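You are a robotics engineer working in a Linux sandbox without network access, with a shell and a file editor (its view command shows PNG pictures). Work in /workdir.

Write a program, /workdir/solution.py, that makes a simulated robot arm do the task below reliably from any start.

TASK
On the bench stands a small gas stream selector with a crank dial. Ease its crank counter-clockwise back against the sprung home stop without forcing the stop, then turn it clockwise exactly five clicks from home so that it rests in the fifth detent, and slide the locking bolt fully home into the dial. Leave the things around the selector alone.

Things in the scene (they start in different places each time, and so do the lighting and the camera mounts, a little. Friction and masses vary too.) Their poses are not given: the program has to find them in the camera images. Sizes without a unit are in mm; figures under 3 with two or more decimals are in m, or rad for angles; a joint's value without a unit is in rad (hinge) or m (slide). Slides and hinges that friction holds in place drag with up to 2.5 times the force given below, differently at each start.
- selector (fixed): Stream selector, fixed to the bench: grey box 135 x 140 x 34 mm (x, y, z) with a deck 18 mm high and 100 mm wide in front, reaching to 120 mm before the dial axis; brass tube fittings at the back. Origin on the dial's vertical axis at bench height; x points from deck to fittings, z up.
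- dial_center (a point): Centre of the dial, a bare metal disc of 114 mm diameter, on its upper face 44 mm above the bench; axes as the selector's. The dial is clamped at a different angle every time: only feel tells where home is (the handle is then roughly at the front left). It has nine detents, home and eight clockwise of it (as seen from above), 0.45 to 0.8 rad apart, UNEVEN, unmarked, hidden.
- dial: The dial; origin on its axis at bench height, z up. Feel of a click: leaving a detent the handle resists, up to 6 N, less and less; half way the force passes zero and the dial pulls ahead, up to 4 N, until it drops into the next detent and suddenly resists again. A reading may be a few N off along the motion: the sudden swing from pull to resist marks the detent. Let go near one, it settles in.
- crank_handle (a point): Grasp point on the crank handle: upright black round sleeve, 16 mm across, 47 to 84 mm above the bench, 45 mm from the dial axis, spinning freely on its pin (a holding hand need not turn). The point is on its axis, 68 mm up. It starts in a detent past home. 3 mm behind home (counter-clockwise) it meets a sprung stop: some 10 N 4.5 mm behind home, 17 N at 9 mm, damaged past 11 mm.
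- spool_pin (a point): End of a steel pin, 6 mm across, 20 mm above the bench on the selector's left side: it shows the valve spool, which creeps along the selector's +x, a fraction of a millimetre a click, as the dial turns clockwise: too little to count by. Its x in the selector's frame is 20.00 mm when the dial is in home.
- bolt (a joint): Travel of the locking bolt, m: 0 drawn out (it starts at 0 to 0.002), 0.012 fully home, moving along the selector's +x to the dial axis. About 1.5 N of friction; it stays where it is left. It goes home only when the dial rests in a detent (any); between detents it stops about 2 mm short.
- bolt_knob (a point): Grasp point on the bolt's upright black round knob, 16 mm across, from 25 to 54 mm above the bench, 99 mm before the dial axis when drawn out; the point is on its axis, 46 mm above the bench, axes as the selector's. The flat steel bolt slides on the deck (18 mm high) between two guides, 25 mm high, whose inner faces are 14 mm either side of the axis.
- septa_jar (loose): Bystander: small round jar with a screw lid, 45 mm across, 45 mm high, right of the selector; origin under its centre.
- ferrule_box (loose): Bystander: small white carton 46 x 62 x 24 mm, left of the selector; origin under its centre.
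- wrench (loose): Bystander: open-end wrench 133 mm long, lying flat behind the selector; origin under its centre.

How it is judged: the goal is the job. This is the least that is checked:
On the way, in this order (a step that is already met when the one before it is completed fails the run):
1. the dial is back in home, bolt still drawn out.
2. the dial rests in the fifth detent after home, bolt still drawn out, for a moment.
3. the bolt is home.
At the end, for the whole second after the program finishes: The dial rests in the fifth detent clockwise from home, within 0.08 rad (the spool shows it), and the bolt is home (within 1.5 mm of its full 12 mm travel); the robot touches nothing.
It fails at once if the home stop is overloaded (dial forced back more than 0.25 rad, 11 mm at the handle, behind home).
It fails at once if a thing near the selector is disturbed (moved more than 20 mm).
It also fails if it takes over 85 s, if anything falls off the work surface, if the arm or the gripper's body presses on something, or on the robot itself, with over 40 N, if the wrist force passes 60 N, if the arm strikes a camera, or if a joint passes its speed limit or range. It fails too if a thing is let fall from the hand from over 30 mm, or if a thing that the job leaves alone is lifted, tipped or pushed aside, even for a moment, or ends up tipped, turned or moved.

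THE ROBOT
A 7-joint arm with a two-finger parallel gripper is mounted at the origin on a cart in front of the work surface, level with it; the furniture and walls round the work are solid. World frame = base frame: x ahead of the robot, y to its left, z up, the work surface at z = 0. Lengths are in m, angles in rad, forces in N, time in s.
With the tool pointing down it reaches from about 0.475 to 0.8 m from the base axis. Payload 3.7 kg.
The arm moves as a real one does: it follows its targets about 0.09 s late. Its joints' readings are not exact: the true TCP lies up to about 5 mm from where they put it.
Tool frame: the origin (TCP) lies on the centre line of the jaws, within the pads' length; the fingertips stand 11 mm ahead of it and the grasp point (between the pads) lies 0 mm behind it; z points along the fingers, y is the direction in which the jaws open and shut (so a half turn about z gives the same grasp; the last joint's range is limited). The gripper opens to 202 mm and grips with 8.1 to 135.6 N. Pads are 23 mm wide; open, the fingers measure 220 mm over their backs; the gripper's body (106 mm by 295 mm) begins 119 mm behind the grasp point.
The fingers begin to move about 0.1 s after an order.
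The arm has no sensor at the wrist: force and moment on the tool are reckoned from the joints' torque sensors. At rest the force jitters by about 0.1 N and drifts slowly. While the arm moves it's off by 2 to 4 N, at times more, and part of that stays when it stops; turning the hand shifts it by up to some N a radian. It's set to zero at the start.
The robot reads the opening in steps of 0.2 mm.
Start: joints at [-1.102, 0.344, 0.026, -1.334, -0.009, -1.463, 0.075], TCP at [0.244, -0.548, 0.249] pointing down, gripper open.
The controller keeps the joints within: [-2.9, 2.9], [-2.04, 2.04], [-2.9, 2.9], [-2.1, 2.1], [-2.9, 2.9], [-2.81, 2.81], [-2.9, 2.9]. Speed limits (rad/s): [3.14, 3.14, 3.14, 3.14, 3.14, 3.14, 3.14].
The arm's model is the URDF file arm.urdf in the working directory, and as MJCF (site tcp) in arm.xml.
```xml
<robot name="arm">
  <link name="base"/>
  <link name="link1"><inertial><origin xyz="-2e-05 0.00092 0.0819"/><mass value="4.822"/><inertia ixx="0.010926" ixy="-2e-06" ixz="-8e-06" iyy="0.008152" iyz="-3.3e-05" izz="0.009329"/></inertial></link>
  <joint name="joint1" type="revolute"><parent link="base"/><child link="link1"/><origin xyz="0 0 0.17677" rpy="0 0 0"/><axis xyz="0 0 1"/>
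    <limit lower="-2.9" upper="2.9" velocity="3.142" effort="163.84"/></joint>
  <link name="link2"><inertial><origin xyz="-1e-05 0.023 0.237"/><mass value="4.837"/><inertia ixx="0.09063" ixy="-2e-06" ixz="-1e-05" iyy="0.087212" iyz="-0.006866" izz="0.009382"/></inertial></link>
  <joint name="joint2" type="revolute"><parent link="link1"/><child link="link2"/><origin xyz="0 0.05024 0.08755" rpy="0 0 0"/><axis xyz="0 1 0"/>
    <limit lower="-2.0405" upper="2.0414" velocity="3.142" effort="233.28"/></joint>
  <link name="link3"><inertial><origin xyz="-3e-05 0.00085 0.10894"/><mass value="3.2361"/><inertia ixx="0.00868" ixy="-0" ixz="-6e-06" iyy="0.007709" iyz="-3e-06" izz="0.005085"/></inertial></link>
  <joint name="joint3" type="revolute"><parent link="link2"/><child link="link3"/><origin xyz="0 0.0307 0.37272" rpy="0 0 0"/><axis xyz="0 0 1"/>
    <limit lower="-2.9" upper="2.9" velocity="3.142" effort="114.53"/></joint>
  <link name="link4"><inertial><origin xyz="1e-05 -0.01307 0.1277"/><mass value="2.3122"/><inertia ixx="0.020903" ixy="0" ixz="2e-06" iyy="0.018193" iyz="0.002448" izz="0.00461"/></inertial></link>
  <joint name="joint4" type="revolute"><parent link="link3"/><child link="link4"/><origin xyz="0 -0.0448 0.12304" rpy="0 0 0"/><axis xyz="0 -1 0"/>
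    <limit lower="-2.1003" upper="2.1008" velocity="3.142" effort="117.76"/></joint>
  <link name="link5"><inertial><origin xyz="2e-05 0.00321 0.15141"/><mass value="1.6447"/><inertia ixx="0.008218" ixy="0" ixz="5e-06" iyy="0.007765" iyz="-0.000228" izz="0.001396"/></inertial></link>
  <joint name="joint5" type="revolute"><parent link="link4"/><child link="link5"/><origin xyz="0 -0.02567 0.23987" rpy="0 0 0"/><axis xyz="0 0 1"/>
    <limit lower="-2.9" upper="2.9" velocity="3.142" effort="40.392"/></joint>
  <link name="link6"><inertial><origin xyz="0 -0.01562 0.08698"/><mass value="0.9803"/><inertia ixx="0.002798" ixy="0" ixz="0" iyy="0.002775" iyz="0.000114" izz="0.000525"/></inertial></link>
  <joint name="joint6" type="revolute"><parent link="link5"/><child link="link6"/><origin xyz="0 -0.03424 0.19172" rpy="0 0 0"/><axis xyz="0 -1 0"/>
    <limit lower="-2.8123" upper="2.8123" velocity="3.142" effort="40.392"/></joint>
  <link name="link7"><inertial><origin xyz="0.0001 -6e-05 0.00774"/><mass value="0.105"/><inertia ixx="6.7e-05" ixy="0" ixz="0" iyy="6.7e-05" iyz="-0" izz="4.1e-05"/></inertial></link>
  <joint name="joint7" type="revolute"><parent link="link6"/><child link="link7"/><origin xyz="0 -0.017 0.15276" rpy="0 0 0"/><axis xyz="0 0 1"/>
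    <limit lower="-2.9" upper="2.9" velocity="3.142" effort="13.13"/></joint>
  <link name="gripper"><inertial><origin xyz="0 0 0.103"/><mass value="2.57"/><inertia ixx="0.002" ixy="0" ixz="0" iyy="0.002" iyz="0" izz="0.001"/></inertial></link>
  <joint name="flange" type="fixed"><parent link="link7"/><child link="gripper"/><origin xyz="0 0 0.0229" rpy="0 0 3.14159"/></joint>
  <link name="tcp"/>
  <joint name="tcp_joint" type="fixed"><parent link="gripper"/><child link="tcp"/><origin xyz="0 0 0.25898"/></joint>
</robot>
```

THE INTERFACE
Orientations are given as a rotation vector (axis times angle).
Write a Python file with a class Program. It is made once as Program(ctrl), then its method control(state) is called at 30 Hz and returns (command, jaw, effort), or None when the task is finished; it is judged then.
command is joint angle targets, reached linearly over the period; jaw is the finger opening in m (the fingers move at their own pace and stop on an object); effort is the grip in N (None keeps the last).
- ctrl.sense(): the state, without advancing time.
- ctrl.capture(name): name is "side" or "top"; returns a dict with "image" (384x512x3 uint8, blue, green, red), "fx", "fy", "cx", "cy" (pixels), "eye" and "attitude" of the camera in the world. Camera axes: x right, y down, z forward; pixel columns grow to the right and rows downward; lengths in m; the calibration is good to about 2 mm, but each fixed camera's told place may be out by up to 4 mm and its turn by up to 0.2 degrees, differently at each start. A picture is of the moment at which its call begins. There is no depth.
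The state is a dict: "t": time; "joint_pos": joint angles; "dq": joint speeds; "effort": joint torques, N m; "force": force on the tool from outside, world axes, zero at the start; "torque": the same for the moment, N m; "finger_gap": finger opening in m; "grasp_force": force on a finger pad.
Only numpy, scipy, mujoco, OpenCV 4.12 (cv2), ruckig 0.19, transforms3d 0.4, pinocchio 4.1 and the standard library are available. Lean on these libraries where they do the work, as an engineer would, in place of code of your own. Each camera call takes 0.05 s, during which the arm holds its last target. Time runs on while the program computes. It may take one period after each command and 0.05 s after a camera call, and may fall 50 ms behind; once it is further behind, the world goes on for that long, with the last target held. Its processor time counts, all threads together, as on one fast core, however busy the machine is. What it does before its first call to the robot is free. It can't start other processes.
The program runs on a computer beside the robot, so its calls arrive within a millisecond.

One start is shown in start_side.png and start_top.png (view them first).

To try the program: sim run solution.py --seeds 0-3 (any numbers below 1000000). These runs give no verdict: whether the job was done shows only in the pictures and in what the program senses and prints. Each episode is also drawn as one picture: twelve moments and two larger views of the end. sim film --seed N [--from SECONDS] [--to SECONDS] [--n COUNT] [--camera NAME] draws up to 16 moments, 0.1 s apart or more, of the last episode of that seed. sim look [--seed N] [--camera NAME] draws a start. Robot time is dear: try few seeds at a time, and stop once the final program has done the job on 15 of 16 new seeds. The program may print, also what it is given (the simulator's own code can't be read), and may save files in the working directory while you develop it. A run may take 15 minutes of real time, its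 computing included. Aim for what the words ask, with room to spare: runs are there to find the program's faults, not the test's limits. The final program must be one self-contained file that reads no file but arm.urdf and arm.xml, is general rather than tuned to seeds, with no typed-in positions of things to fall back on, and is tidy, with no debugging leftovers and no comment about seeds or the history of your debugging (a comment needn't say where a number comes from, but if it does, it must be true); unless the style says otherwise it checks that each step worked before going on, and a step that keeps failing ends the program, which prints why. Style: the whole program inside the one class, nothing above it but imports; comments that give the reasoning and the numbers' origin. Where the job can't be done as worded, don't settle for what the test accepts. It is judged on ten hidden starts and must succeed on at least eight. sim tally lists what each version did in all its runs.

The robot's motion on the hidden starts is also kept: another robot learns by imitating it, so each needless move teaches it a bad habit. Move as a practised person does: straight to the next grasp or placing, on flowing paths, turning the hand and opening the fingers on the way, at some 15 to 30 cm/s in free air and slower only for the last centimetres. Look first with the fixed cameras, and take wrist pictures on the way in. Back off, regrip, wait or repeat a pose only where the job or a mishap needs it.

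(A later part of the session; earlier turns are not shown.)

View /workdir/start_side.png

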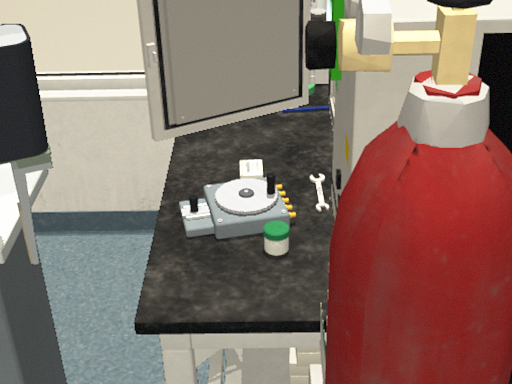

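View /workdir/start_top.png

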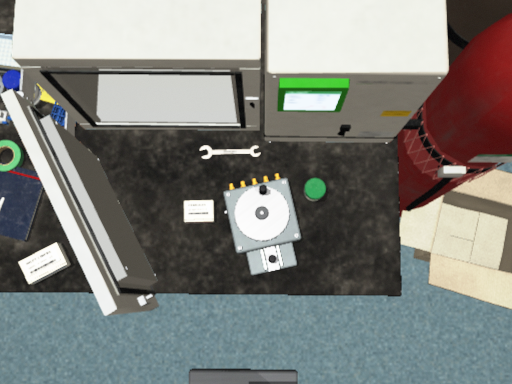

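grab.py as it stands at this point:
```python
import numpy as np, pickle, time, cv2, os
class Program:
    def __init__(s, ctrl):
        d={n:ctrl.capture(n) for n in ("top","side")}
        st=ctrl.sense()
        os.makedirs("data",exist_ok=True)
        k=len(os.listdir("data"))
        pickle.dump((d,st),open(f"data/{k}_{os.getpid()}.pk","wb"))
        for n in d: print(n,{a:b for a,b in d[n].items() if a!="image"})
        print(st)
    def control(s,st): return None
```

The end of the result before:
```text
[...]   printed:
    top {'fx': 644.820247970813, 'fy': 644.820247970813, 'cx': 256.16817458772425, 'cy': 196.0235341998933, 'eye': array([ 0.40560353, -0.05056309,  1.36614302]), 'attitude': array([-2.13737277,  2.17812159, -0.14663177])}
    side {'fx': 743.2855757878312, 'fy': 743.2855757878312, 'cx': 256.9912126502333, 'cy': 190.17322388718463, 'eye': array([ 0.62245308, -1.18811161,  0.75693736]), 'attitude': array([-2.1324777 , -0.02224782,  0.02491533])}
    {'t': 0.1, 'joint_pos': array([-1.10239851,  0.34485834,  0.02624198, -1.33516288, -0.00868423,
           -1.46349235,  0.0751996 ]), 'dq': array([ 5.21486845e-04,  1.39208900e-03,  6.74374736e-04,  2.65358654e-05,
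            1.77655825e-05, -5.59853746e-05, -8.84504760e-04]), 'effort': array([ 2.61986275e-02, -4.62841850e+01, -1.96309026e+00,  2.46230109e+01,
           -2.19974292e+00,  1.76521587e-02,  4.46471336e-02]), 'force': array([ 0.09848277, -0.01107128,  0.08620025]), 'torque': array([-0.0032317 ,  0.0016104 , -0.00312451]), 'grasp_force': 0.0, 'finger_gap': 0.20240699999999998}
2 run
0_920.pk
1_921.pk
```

```bash
cd /workdir; sim run grab.py --seeds 2-15 >/dev/null; ls data pics; sim look --seed 0; ls pics
cat > mont.py <<'E'
import numpy as np,pickle,glob,cv2
from scipy.spatial.transform import Rotation as R
fs=sorted(glob.glob('data/*.pk'),key=lambda f:int(f.split('/')[1].split('_')[0]))
for n in ('top','side'):
    T=[]
    for f in fs:
        d,_=pickle.load(open(f,'rb'));c=d[n]
        p=R.from_rotvec(c['attitude']).inv().apply(np.array([.6,-.05,.03])-c['eye'])
        u,v=int(p[0]/p[2]*c['fx']+c['cx']),int(p[1]/p[2]*c['fy']+c['cy'])
        T.append(cv2.resize(c['image'][v-90:v+90,u-100:u+100],None,fx=2,fy=2,interpolation=cv2.INTER_CUBIC))
    cv2.imwrite(f'm_{n}.png',np.vstack([np.hstack(T[i:i+4]) for i in range(0,16,4)]))
E
python3 mont.py
```

View /workdir/m_top.png

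View /workdir/m_side.png

```text
data:
0_920.pk
10_1025.pk
11_1028.pk
12_1031.pk
13_1034.pk
14_1057.pk
15_1060.pk
1_921.pk
2_961.pk
3_962.pk
4_965.pk
5_963.pk
6_993.pk
7_996.pk
8_999.pk
9_1002.pk

pics:
picture: /workdir/pics/look_1.png
look_1.png
```

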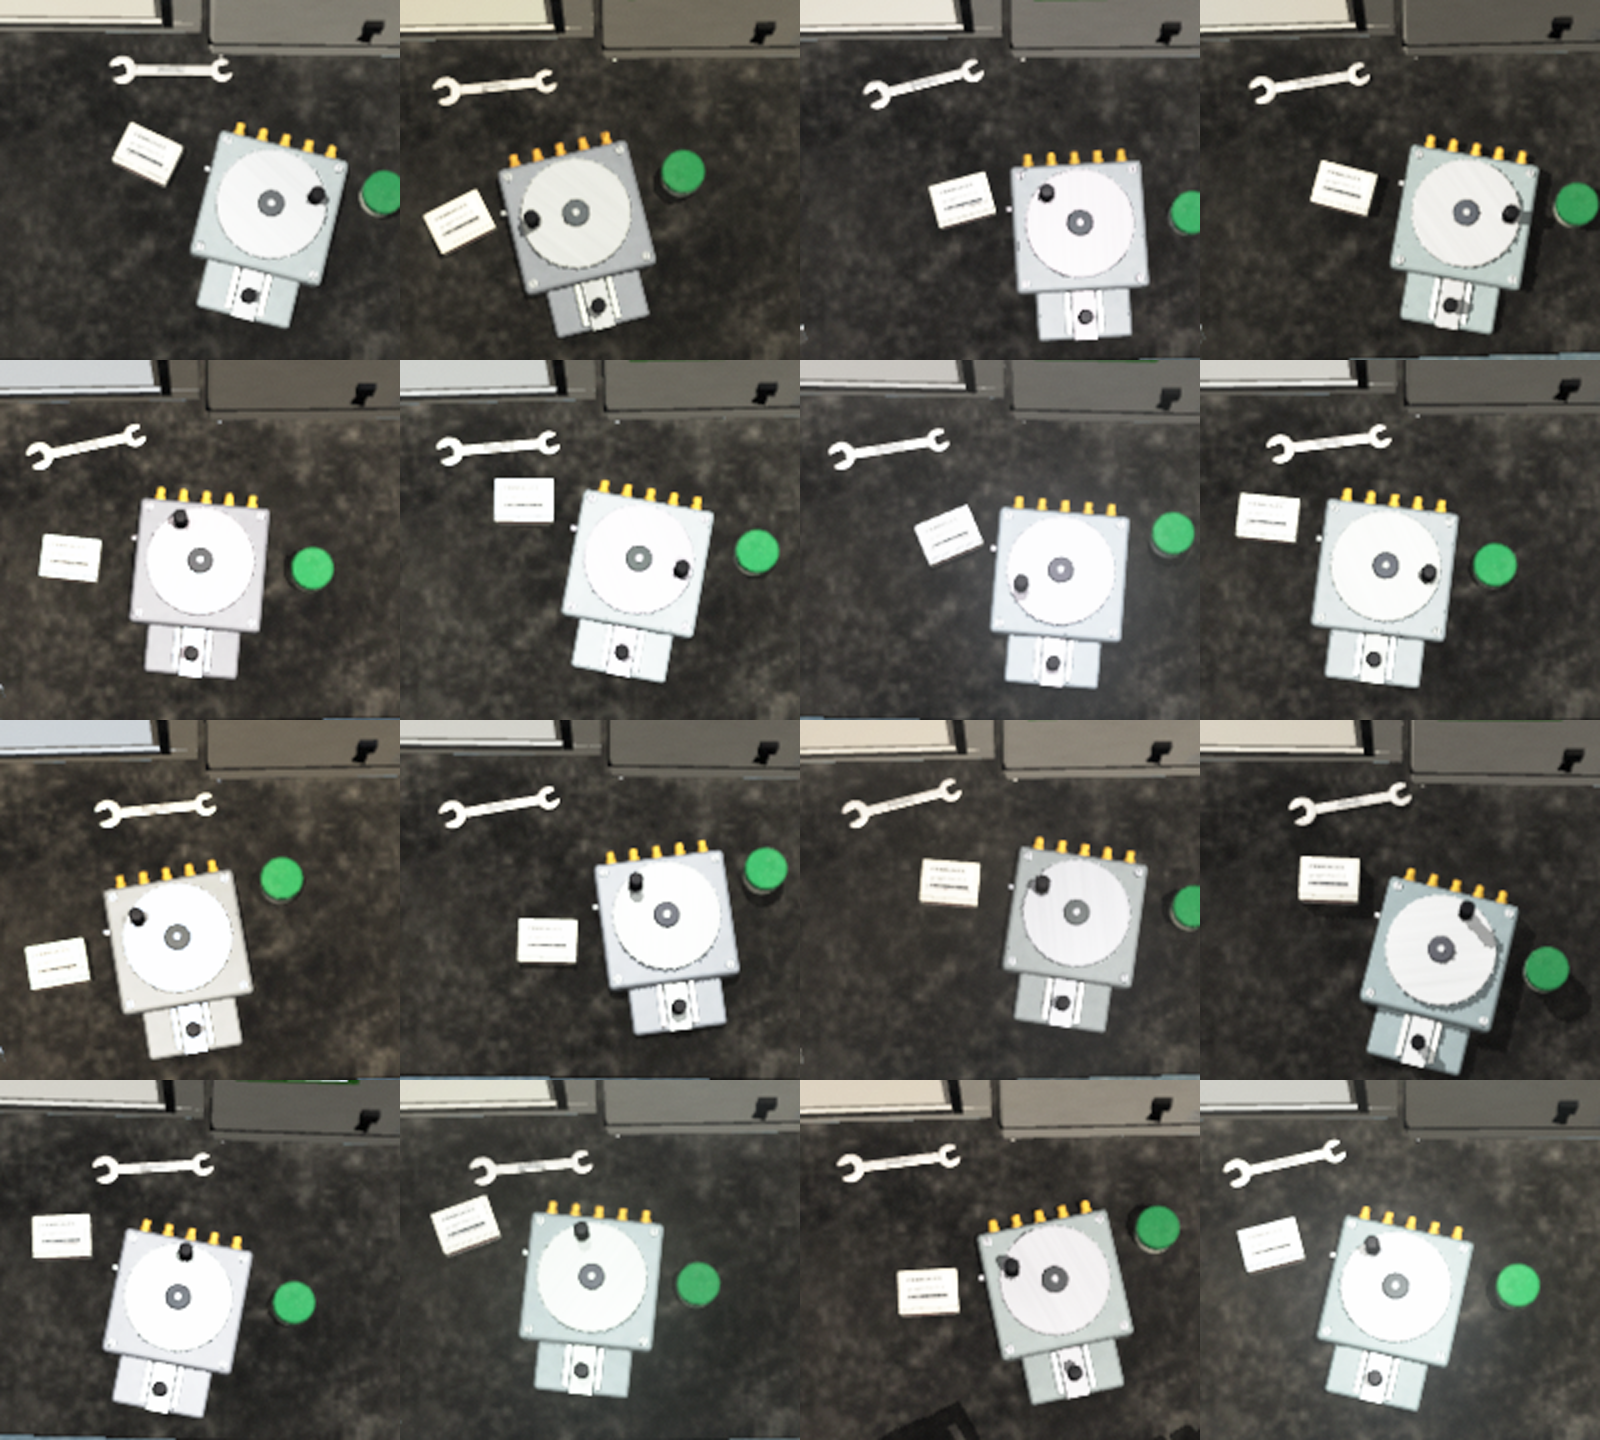

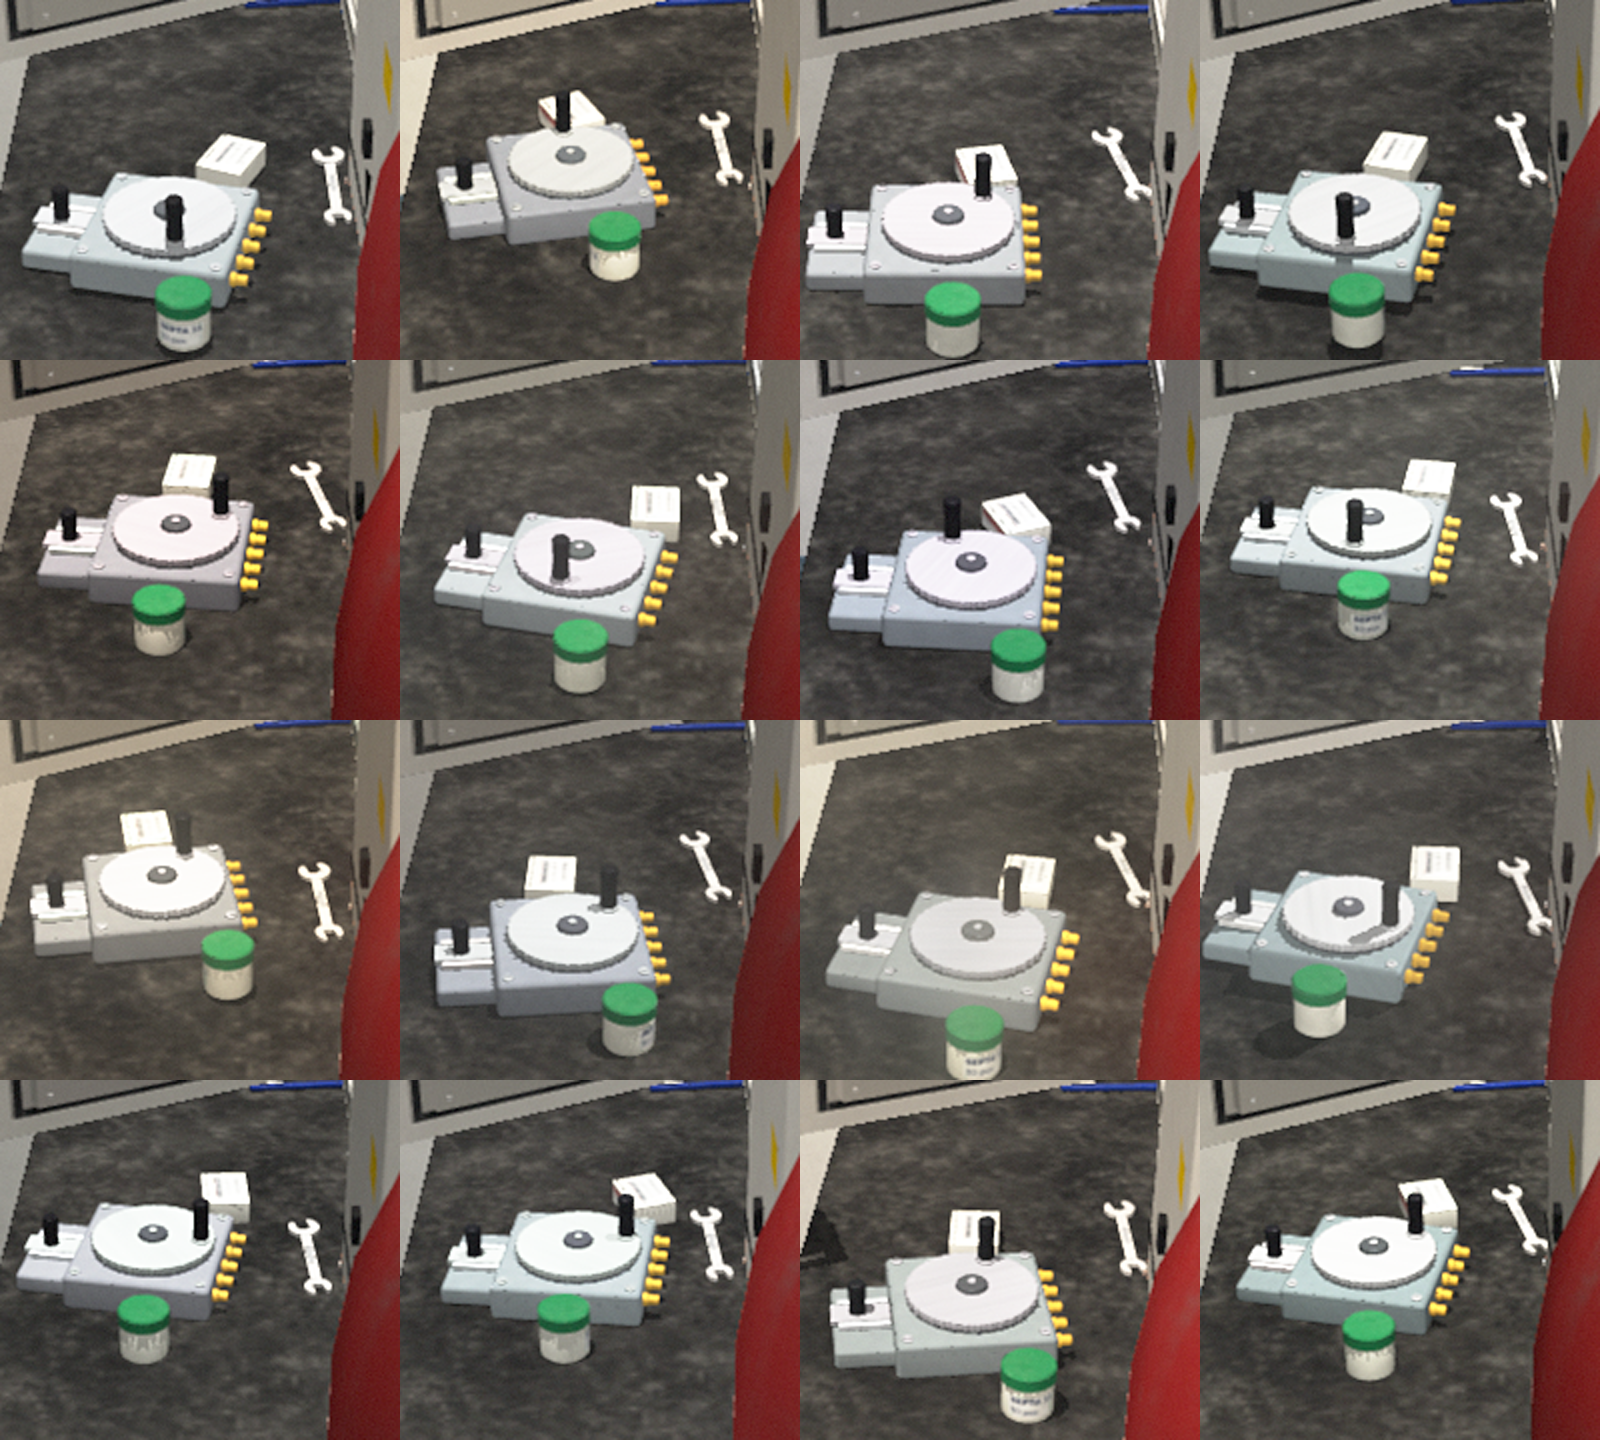

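View /workdir/pics/look_1.png

```bash
cd /workdir; sim look --seed 0 --camera xx; sim film --seed 0 --n 2; ls pics
```

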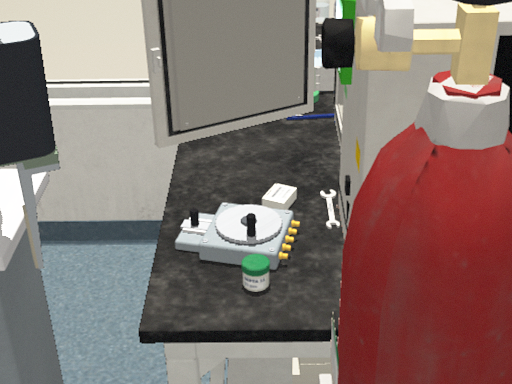

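```text
picture: /workdir/pics/part_0_0.png
look_1.png
part_0_0.png
refused: cameras: side, top
```

View /workdir/pics/part_0_0.png

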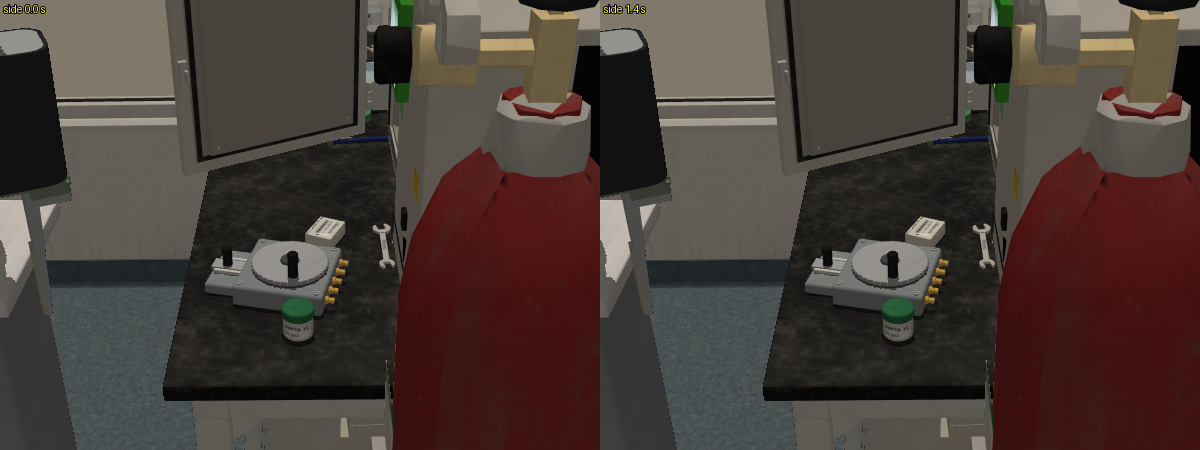

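```bash
cd /workdir; cat > geo.py <<'E'
import numpy as np,pickle,glob,cv2,mujoco
from scipy.spatial.transform import Rotation as R
d,st=pickle.load(open(glob.glob('data/0_*')[0],'rb'))
for n in d: cv2.imwrite(f'{n}0.png',cv2.resize(d[n]['image'],None,fx=2.5,fy=2.5,interpolation=cv2.INTER_CUBIC))
m=mujoco.MjModel.from_xml_path('arm.xml');D=mujoco.MjData(m);D.qpos[:]=st['joint_pos'];mujoco.mj_kinematics(m,D)
print(D.site_xpos,D.site_xmat.reshape(3,3).round(3));print(D.xpos.round(3))
E
python3 geo.py
```

View /workdir/top0.png

View /workdir/side0.png

```text
[[ 0.24386222 -0.54764085  0.24861834]] [[ 0.407 -0.914 -0.001]
 [-0.914 -0.407  0.002]
 [-0.002 -0.    -1.   ]]
[[ 0.     0.     0.   ]
 [ 0.     0.     0.177]
 [ 0.045  0.023  0.264]
 [ 0.129 -0.076  0.615]
 [ 0.108 -0.134  0.73 ]
 [ 0.199 -0.356  0.704]
 [ 0.259 -0.54   0.683]
 [ 0.244 -0.548  0.53 ]
 [ 0.244 -0.548  0.508]]
```

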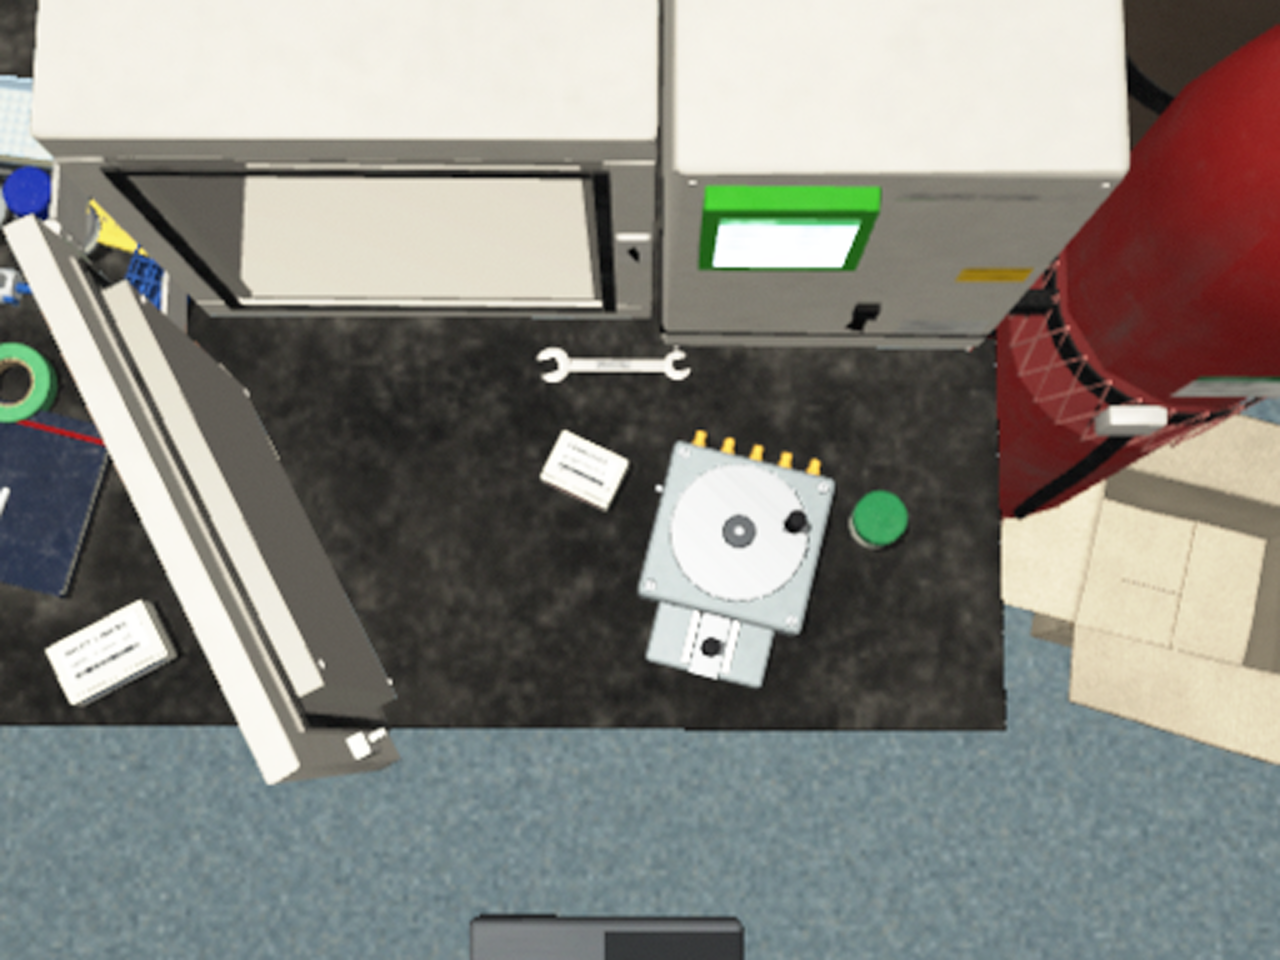

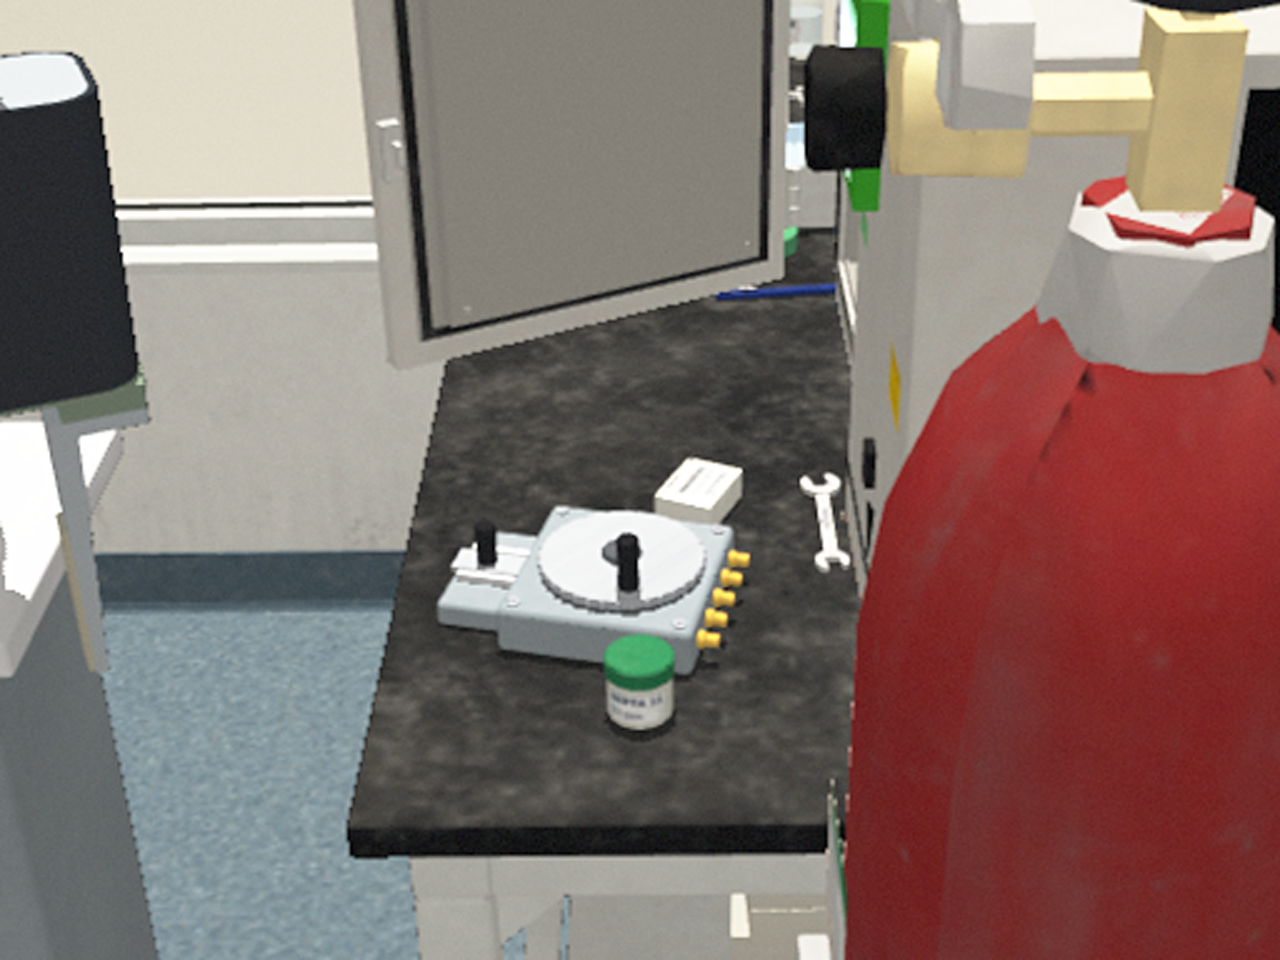

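```bash
cd /workdir; cat > vis.py <<'E'
import numpy as np,pickle,glob,cv2,time
from scipy.spatial.transform import Rotation as R
def project(c,P):
    p=(np.asarray(P)-c['eye'])@R.from_rotvec(c['attitude']).as_matrix()
    return np.stack([p[...,0]/p[...,2]*c['fx']+c['cx'],p[...,1]/p[...,2]*c['fy']+c['cy']],-1)
def ray(c,uv): return R.from_rotvec(c['attitude']).apply([(uv[0]-c['cx'])/c['fx'],(uv[1]-c['cy'])/c['fy'],1])
def onz(c,uv,z):
    r=ray(c,uv);return c['eye']+r*(z-c['eye'][2])/r[2]
def ony(c,uv,y):
    r=ray(c,uv);return c['eye']+r*(y-c['eye'][1])/r[1]
def spots(c):
    g=cv2.cvtColor(c['image'],cv2.COLOR_BGR2GRAY)
    closed=cv2.morphologyEx(g,cv2.MORPH_CLOSE,cv2.getStructuringElement(cv2.MORPH_ELLIPSE,(17,17)))
    out=[]
    ratio=g/(closed+1.0)
    n,lab,stt,cen=cv2.connectedComponentsWithStats(((ratio<.62)&(closed>100)).astype(np.uint8))
    return g,ratio,[(cen[i],stt[i,4]) for i in range(1,n) if 25<stt[i,4]<200]
if __name__=='__main__':
  fs=sorted(glob.glob('data/*.pk'),key=lambda f:int(f.split('/')[1].split('_')[0]))
  for f in fs:
    d,_=pickle.load(open(f,'rb'));c=d['top']
    g,ratio,S=spots(c)
    print(f,[(onz(c,u,.045)[:2].round(3).tolist(),int(a),int(g[int(u[1])-3:int(u[1])+4,int(u[0])-3:int(u[0])+4].min())) for u,a in S if 200<u[0]<330 and 160<u[1]<290],len(S))
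  print(g[200:232,240:265])
E
python3 vis.py; cd /workdir; python3 -c "
import pickle,glob,cv2,numpy as np
from vis import *
T=[]
for k in (1,11,14,8):
  d,_=pickle.load(open(glob.glob(f'data/{k}_*')[0],'rb'))
  T.append(np.vstack([cv2.resize(d['top']['image'][175:285,205:330],None,fx=4,fy=4,interpolation=0),cv2.resize(d['side']['image'][165:275,170:295],None,fx=4,fy=4,interpolation=0)]))
cv2.imwrite('z.png',np.hstack(T))"
```

View /workdir/z.png

```text
data/0_920.pk [([0.649, -0.102], 37, 30), ([0.643, -0.125], 38, 31), ([0.637, -0.149], 34, 38), ([0.632, -0.173], 40, 41), ([0.621, -0.045], 81, 38), ([0.583, -0.17], 74, 18), ([0.575, -0.122], 113, 118), ([0.479, -0.1], 56, 26)] 25
data/1_921.pk [([0.639, -0.043], 41, 36), ([0.634, -0.02], 43, 25), ([0.628, 0.005], 38, 28), ([0.622, 0.028], 39, 36), ([0.599, -0.097], 106, 43), ([0.565, -0.022], 122, 113), ([0.556, 0.026], 86, 15), ([0.495, -0.037], 101, 93), ([0.467, -0.042], 67, 27)] 24
data/2_961.pk [([0.623, -0.163], 42, 42), ([0.62, -0.09], 42, 43), ([0.62, -0.114], 43, 39), ([0.621, -0.138], 40, 49), ([0.585, -0.096], 60, 17), ([0.553, -0.13], 114, 119), ([0.455, -0.134], 42, 26)] 21
data/3_962.pk [([0.636, -0.094], 43, 21), ([0.631, -0.117], 44, 24), ([0.626, -0.142], 41, 22), ([0.621, -0.166], 45, 24), ([0.562, -0.118], 118, 94), ([0.493, -0.1], 27, 113), ([0.465, -0.101], 75, 30)] 19
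data/4_965.pk [([0.648, -0.019], 42, 41), ([0.645, -0.042], 42, 44), ([0.643, -0.067], 44, 36), ([0.64, -0.091], 42, 44), ([0.621, -0.026], 63, 9), ([0.577, -0.047], 104, 129), ([0.571, -0.128], 115, 58), ([0.479, -0.035], 44, 35)] 26
data/5_963.pk [([0.652, -0.066], 36, 51), ([0.647, -0.089], 35, 40), ([0.642, -0.113], 38, 51), ([0.636, -0.138], 38, 46), ([0.591, -0.172], 93, 45), ([0.579, -0.087], 109, 127), ([0.566, -0.131], 62, 12), ([0.483, -0.067], 43, 39)] 22
data/6_993.pk [([0.64, -0.08], 36, 70), ([0.638, -0.105], 36, 73), ([0.637, -0.129], 34, 73), ([0.636, -0.154], 33, 72), ([0.608, -0.036], 180, 71), ([0.61, -0.197], 106, 70), ([0.57, -0.114], 65, 153), ([0.554, -0.072], 54, 75), ([0.495, -0.141], 45, 139), ([0.471, -0.107], 42, 70)] 24
data/7_996.pk [([0.646, -0.007], 44, 30), ([0.642, -0.031], 39, 40), ([0.639, -0.056], 44, 43), ([0.635, -0.08], 42, 48), ([0.577, -0.114], 172, 31), ([0.573, -0.034], 118, 126), ([0.564, -0.077], 66, 16), ([0.503, -0.026], 36, 108), ([0.492, -0.075], 26, 37), ([0.477, -0.021], 46, 39)] 25
data/8_999.pk [([0.633, -0.049], 42, 38), ([0.629, -0.025], 44, 37), ([0.625, -0.001], 41, 36), ([0.622, 0.024], 44, 42), ([0.614, -0.097], 75, 41), ([0.583, 0.019], 62, 11), ([0.56, -0.023], 108, 135), ([0.479, 0.017], 26, 48), ([0.464, -0.037], 46, 55), ([0.422, -0.012], 193, 49)] 27
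data/9_1002.pk [([0.658, -0.144], 37, 39), ([0.654, -0.12], 43, 41), ([0.648, -0.071], 40, 43), ([0.651, -0.096], 39, 42), ([0.626, -0.192], 179, 38), ([0.619, -0.085], 66, 8), ([0.585, -0.118], 103, 130), ([0.513, -0.126], 130, 114), ([0.487, -0.131], 50, 12)] 22
data/10_1025.pk [([0.656, -0.104], 38, 43), ([0.651, -0.128], 37, 42), ([0.647, -0.152], 42, 39), ([0.643, -0.176], 39, 32), ([0.614, -0.092], 74, 43), ([0.589, -0.213], 79, 46), ([0.584, -0.129], 105, 126), ([0.489, -0.109], 55, 52)] 22
data/11_1028.pk [([0.605, -0.02], 181, 17), ([0.622, -0.07], 38, 40), ([0.617, -0.093], 39, 35), ([0.611, -0.118], 41, 37), ([0.606, -0.142], 40, 38), ([0.589, -0.118], 74, 10), ([0.548, -0.092], 132, 93), ([0.539, -0.168], 141, 16), ([0.5, -0.113], 126, 137), ([0.478, -0.073], 188, 96), ([0.453, -0.069], 51, 25)] 23
data/12_1031.pk [([0.632, -0.001], 42, 31), ([0.627, -0.025], 36, 36), ([0.623, -0.049], 37, 42), ([0.606, 0.051], 158, 44), ([0.619, -0.074], 39, 42), ([0.607, -0.031], 60, 12), ([0.563, -0.109], 84, 37), ([0.559, -0.025], 106, 129), ([0.494, 0.038], 27, 41), ([0.461, -0.009], 43, 29)] 27
data/13_1034.pk [([0.654, -0.013], 47, 54), ([0.65, -0.037], 38, 66), ([0.647, -0.061], 40, 64), ([0.645, -0.085], 43, 55), ([0.63, -0.03], 62, 52), ([0.625, 0.035], 94, 60), ([0.577, -0.119], 162, 53), ([0.582, -0.04], 112, 134), ([0.485, -0.027], 45, 74)] 27
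data/14_1057.pk [([0.65, -0.127], 45, 20), ([0.645, -0.104], 40, 28), ([0.64, -0.079], 43, 25), ([0.636, -0.056], 39, 28), ([0.617, -0.178], 178, 23), ([0.592, -0.058], 94, 23), ([0.577, -0.105], 125, 103), ([0.482, -0.121], 66, 25)] 24
data/15_1060.pk [([0.647, -0.023], 31, 80), ([0.641, -0.048], 37, 77), ([0.636, -0.071], 33, 79), ([0.63, -0.095], 38, 76), ([0.616, -0.019], 60, 73), ([0.572, -0.142], 42, 62), ([0.479, -0.021], 43, 71)] 27
[[254 254 254 254 254 254 254 254 254 254 253 247 245 232 196 220 229 245
  252 254 254 254 254 254 254]
 [254 254 254 254 254 254 254 254 254 253 237 171 165 153 163 160 157 166
  218 250 254 254 254 254 254]
 [254 254 254 254 254 254 254 254 253 237 165 155 168 169 168 170 172 169
  164 204 250 254 254 254 254]
 [254 254 254 254 254 254 254 254 251 168 155 168 171 169 170 172 172 170
  168 158 201 252 254 254 254]
 [254 254 254 254 254 254 254 253 234 146 168 167 169 187 213 206 186 170
  171 168 163 233 254 254 254]
 [254 254 254 254 254 254 254 250 158 152 167 169 175 226 251 245 201 172
  174 173 157 209 253 254 254]
 [254 254 254 254 254 254 254 249 146 161 168 169 190 244 254 253 224 173
  173 174 162 209 253 254 254]
 [254 254 254 254 254 254 254 250 155 156 168 169 187 237 253 249 215 173
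  175 177 164 224 254 254 254]
 [254 254 254 254 254 254 254 251 165 149 172 169 170 197 230 217 171 175
  175 175 162 223 254 254 254]
 [254 254 254 254 254 254 254 252 192 135 166 171 171 175 176 175 176 177
  176 170 159 232 254 254 254]
 [254 254 254 254 254 254 254 254 239 146 146 170 176 175 173 174 176 178
  173 158 200 251 254 254 254]
 [254 254 254 254 254 254 254 254 253 232 139 151 166 172 176 176 174 164
  150 172 243 254 254 254 254]
 [254 254 254 254 254 254 254 254 254 253 235 187 139 148 153 152 148 150
  204 246 253 254 254 254 254]
 [254 254 254 254 254 254 254 254 254 254 254 249 232 206 208 208 222 242
  251 254 254 254 254 254 254]
 [254 254 254 254 254 254 254 254 254 254 254 254 254 252 252 252 253 254
  254 254 254 254 254 254 254]
 [254 254 254 254 254 254 254 254 254 254 254 254 254 254 254 254 254 254
  254 254 254 254 254 254 254]
 [254 254 254 254 254 254 254 254 254 254 254 254 254 254 254 254 254 254
  254 254 254 254 254 254 254]
 [254 254 254 254 254 254 254 254 254 254 254 254 254 254 254 254 254 254
  254 254 254 254 254 254 254]
 [254 254 254 254 254 254 254 254 254 254 254 254 254 254 254 254 254 254
  254 254 254 254 254 254 254]
 [254 254 254 254 254 254 254 254 254 254 254 254 254 254 254 254 254 254
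  254 254 254 254 254 254 254]
 [254 254 254 254 254 254 254 254 254 254 254 254 254 254 254 254 254 254
  254 254 254 254 254 254 254]
 [254 254 254 254 254 254 254 254 254 254 254 254 254 254 254 254 254 254
  254 254 254 254 254 254 254]
 [254 254 254 254 254 254 254 254 254 254 254 254 254 254 254 254 254 254
  254 254 254 254 254 254 254]
 [254 254 254 254 254 254 254 254 254 254 254 254 254 254 254 254 254 254
  254 254 254 254 254 254 254]
 [254 254 254 254 254 254 254 254 254 254 254 254 254 254 254 254 254 254
  254 254 254 254 254 254 254]
 [254 254 254 254 254 254 254 254 254 254 254 254 254 254 254 254 254 254
  254 254 254 254 254 254 254]
 [254 254 254 254 254 254 254 254 254 254 254 254 254 254 254 254 254 254
  254 254 254 254 254 254 254]
 [254 254 254 254 254 254 254 254 254 254 254 254 254 254 254 254 254 254
  254 254 254 254 254 254 254]
 [254 254 254 254 254 254 254 254 254 254 254 254 254 254 254 254 254 254
  254 254 254 254 254 254 254]
 [252 254 254 254 254 254 254 254 254 254 254 254 254 254 254 254 254 254
  254 254 254 254 254 254 254]
 [238 252 254 254 254 254 254 254 254 254 254 254 254 254 254 254 254 254
  254 254 254 254 254 254 254]
 [223 230 248 245 252 254 254 254 254 254 254 254 254 254 254 254 254 254
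  254 254 254 254 254 254 254]]
```

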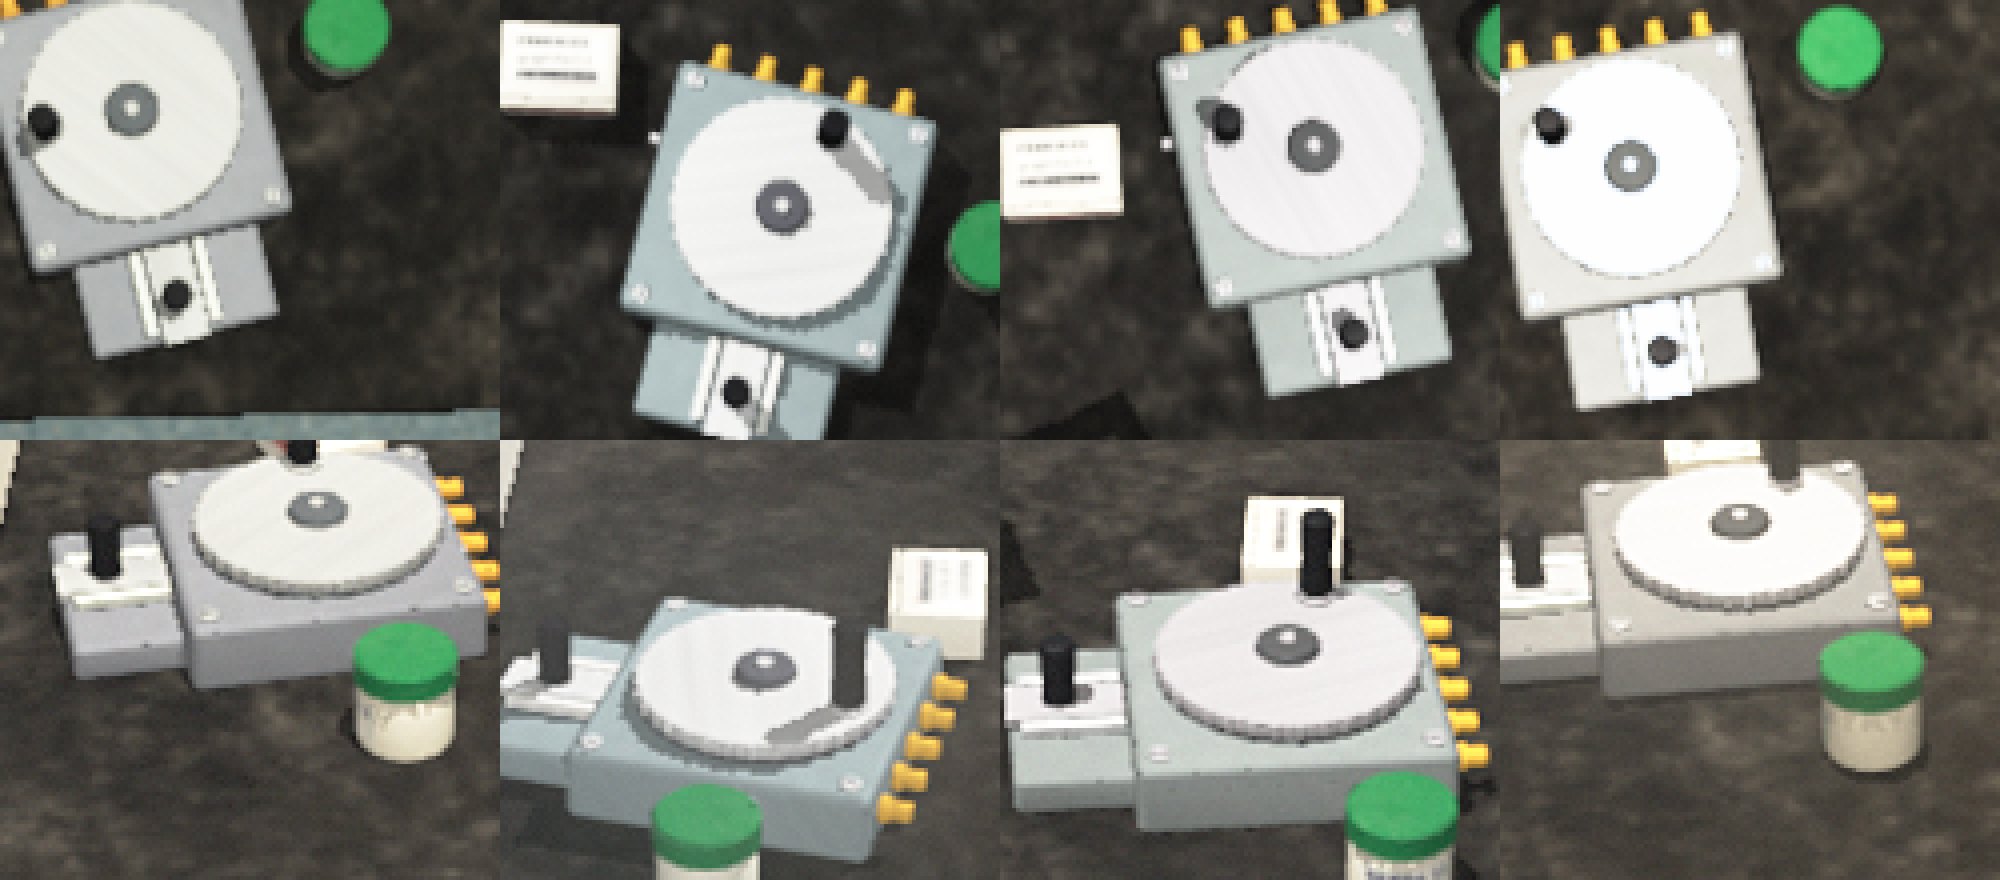

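```bash
cd /workdir; mkdir -p logs; cat > base.py <<'E'
import numpy as np, cv2, mujoco, pickle, os, time
from scipy.spatial.transform import Rotation
class Program:
    DT=1/30; R=.045
    def __init__(self, ctrl):
        self.ctrl=ctrl
        self.model=mujoco.MjModel.from_xml_path("arm.xml"); self.data=mujoco.MjData(self.model)
        self.state=ctrl.sense(); self.q=self.state["joint_pos"].copy()
        self.jaw=self.state["finger_gap"]; self.grip=40.
        self.log=[]; self.pics=[]; self.phase='start'
        self.job=self.run()
    def control(self,state):
        self.state=state
        try: next(self.job)
        except StopIteration:
            pickle.dump((self.log,self.pics,self.info),open(f"logs/{int(time.time())}_{os.getpid()}.pk","wb")); return None
        self.log.append(dict(state,phase=self.phase,cmd=self.fk(self.q)[0],p=self.fk(state['joint_pos'])[0],qc=self.q.copy()))
        return self.q.copy(),self.jaw,self.grip
    def fk(self,q):
        self.data.qpos[:]=q; mujoco.mj_kinematics(self.model,self.data)
        return self.data.site_xpos[0].copy(),self.data.site_xmat[0].reshape(3,3).copy()
    def aim(self,p,yaw):
        c,s=np.cos(yaw),np.sin(yaw); Rg=np.array([[c,s,0],[s,-c,0],[0,0,-1]])
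        J=np.zeros((6,7))
        for _ in range(3):
            pp,RR=self.fk(self.q); mujoco.mj_comPos(self.model,self.data); mujoco.mj_jacSite(self.model,self.data,J[:3],J[3:],0)
            e=np.r_[p-pp,Rotation.from_matrix(Rg@RR.T).as_rotvec()]
            k=[0,1,3,4,5,6]
            self.q[k]+=np.linalg.solve(J[:,k],e)
    def project(self,c,P):
        p=(np.asarray(P)-c['eye'])@Rotation.from_rotvec(c['attitude']).as_matrix()
        return np.stack([p[...,0]/p[...,2]*c['fx']+c['cx'],p[...,1]/p[...,2]*c['fy']+c['cy']],-1)
    def plan_view(self,c,centre,half,step,z):
        a=np.arange(-round(half/step),round(half/step)+1)*step
        X,Y=np.meshgrid(centre[0]+a,centre[1]+a,indexing='ij')
        uv=self.project(c,np.stack([X,Y,np.full_like(X,z)],-1)).astype(np.float32)
        g=cv2.cvtColor(c['image'],cv2.COLOR_BGR2GRAY).astype(np.float32)
        return cv2.remap(g,uv,None,cv2.INTER_LINEAR),np.stack([X,Y],-1)
    def hub(self,c,centre,half,step):
        v,xy=self.plan_view(c,centre,half,step,.046)
        n=round(.028/step); r=np.hypot(*np.mgrid[-n:n+1,-n:n+1])*step
        T=np.maximum(np.clip((r-.014)/.003+.5,0,1),np.clip((.0045-r)/.003+.5,0,1)).astype(np.float32)
        s=cv2.matchTemplate(v,T,cv2.TM_CCOEFF_NORMED)
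        i=np.unravel_index(s.argmax(),s.shape)
        return xy[i[0]+n,i[1]+n],s[i]
    def post(self,c,hub,dist,z):
        v,xy=self.plan_view(c,hub,dist+.025,.001,z)
        d=np.linalg.norm(xy-hub,axis=-1)
        n=14; r=np.hypot(*np.mgrid[-n:n+1,-n:n+1])
        core=(r<=6)*1.;ring=((r>=11)&(r<=14))*1.
        a=cv2.filter2D(v,-1,core/core.sum());b=cv2.filter2D(v,-1,ring/ring.sum())
        s=np.where(abs(d-dist)<.006,b-a,-1)
        i=np.unravel_index(s.argmax(),s.shape)
        w=np.clip((a[i]+.45*s[i]-v)/(.3*s[i]),0,1)*(np.linalg.norm(xy-xy[i],axis=-1)<.013)
        return (xy*w[...,None]).sum((0,1))/w.sum(),s[i]
    def locate(self,c):
        h,s=self.hub(c,(.6,0),.3,.002); h,s=self.hub(c,h,.033,.00025)
        a,sa=self.post(c,h,.045,.0655); b,sb=self.post(c,h,.098,.0395)
        return h,a,b,(s,sa,sb)
    def tcp(self): return self.fk(self.state['joint_pos'])[0]
    def snap(self,name):
        c=self.ctrl.capture(name); self.pics.append((name,c,self.tcp(),self.state['t'],self.state['finger_gap'])); return c
    def run(self):
        c=self.snap('top'); self.snap('side')
        hub,han,knob,sc=self.locate(c); self.info=dict(hub=hub,han=han,knob=knob)
        yaw=0.
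        p0,R0=self.fk(self.q); y0=np.arctan2(R0[1,0],R0[0,0])
        g=np.r_[han,.068]
        P=np.array([p0,p0+(g-p0)*[.5,.5,0],g+[0,0,.13],g+[0,0,.045]])
        N=105; self.jaw=.05
        for i in range(1,N+1):
            u=i/N;u=u**3*(10-15*u+6*u*u)
            self.aim(np.array([(1-u)**3,3*u*(1-u)**2,3*u*u*(1-u),u**3])@P,y0+(yaw-y0)*u); yield
        for i in range(8): yield
        self.snap('side');self.snap('top')
        self.phase='down'
        for i in range(1,31):
            u=i/30;u=u**3*(10-15*u+6*u*u)
            self.aim(g+[0,0,.045*(1-u)],yaw); yield
        for i in range(10): yield
        self.snap('side')
        f0=self.state['force'].copy(); self.phase='close'; self.jaw=0.;p=g.copy()
        for i in range(45):
            f=self.state['force']-f0
            p[:2]+=np.clip(f[:2]*.0015,-.02,.02)*self.DT
            self.aim(p,yaw); yield
        self.snap('side')
        d=han-hub; a=np.arctan2(d[1],d[0]); cen=p[:2]-self.R*d/np.linalg.norm(d)
        self.phase='ccw'
        for i in range(600):
            f=self.state['force']-f0; e=np.array([np.cos(a),np.sin(a)]); t=np.array([-e[1],e[0]])
            if f[:2]@t<-12: break
            a+=min(i/10,1)*.015/self.R*self.DT
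            cen+=e*np.clip(f[:2]@e*.0005,-.01,.01)*self.DT
            self.aim(np.r_[cen+self.R*np.array([np.cos(a),np.sin(a)]),.068],yaw); yield
        self.phase='hold'
        for i in range(10): yield
        self.snap('side')
        self.phase='cw'
        for i in range(240):
            f=self.state['force']-f0; e=np.array([np.cos(a),np.sin(a)]); t=np.array([-e[1],e[0]])
            if f[:2]@t>15: break
            a-=min(i/10,1)*.024/self.R*self.DT
            cen+=e*np.clip(f[:2]@e*.0005,-.01,.01)*self.DT
            self.aim(np.r_[cen+self.R*np.array([np.cos(a),np.sin(a)]),.068],yaw); yield
        self.info['cen']=cen; self.info['f0']=f0
        self.phase='end'
        for i in range(10): yield
        self.jaw=.05
        for i in range(20): yield
E
python3 - <<'E'
import base,glob,pickle,numpy as np,time
P=base.Program.__new__(base.Program)
for f in sorted(glob.glob('data/*.pk'),key=lambda f:int(f.split('/')[1].split('_')[0])):
    d,_=pickle.load(open(f,'rb'));t=time.process_time()
    h,a,b,s=P.locate(d['top']);t=time.process_time()-t
    yaw=np.arctan2(*(h-b)[::-1])
    print(f,h.round(4),np.round([np.linalg.norm(a-h)*1e3,np.linalg.norm(b-h)*1e3,np.degrees(yaw),np.degrees(np.arctan2(*(a-h)[::-1])-yaw)],1),np.round(s,2),round(t,3))
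E
```

```text
data/0_920.pk [ 0.575  -0.1222] [ 45.5  98.  -13.5 -70.1] [  0.99 172.09 189.04] 0.117
data/1_921.pk [ 0.565  -0.0222] [45.3 98.5 12.3 88.7] [  0.98 159.27 169.02] 0.081
data/2_961.pk [ 0.553  -0.1305] [45.5 98.   2.2 48.7] [  0.98 167.64 148.63] 0.059
data/3_962.pk [ 0.5628 -0.1175] [ 45.8  98.7 -11.1 -86.3] [  0.98 158.36 158.02] 0.025
data/4_965.pk [ 0.577  -0.0468] [45.2 98.3 -6.6 32.6] [  0.99 170.51 159.76] 0.025
data/5_963.pk [ 0.5785 -0.0875] [ 44.8  98.  -12.1 -98. ] [  0.99 191.67 181.98] 0.023
data/6_993.pk [ 0.57   -0.1132] [ 45.4  98.6  -3.6 117.4] [  0.99 140.68 150.08] 0.023
data/7_996.pk [ 0.5735 -0.0338] [ 44.8  96.9  -8.  -97.8] [  0.99 179.7  164.77] 0.023
data/8_999.pk [ 0.5605 -0.0225] [44.9 97.6  8.5 56.1] [  0.99 182.24 164.28] 0.023
data/9_1002.pk [ 0.5852 -0.1185] [44.8 97.9  7.5 40.6] [  0.97 178.11 171.11] 0.022
data/10_1025.pk [ 0.5838 -0.129 ] [ 45.4  96.9 -10.8  63.9] [  0.98 140.86 161.44] 0.023
data/11_1028.pk [ 0.5482 -0.0915] [ 45.3  97.6 -13.7 -20. ] [  0.97 170.76 176.94] 0.024
data/12_1031.pk [ 0.5588 -0.025 ] [45.1 98.5 -9.7  0.7] [  0.99 188.63 175.06] 0.023
data/13_1034.pk [ 0.5822 -0.04  ] [45.5 97.7 -7.3 19.1] [  0.99 152.18 148.14] 0.022
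data/14_1057.pk [ 0.5775 -0.1048] [46.2 97.4 10.1 67.2] [  0.99 150.87 161.06] 0.023
data/15_1060.pk [ 0.5732 -0.0428] [ 45.3  97.2 -13.   43.8] [  0.99 133.85 128.28] 0.024
```

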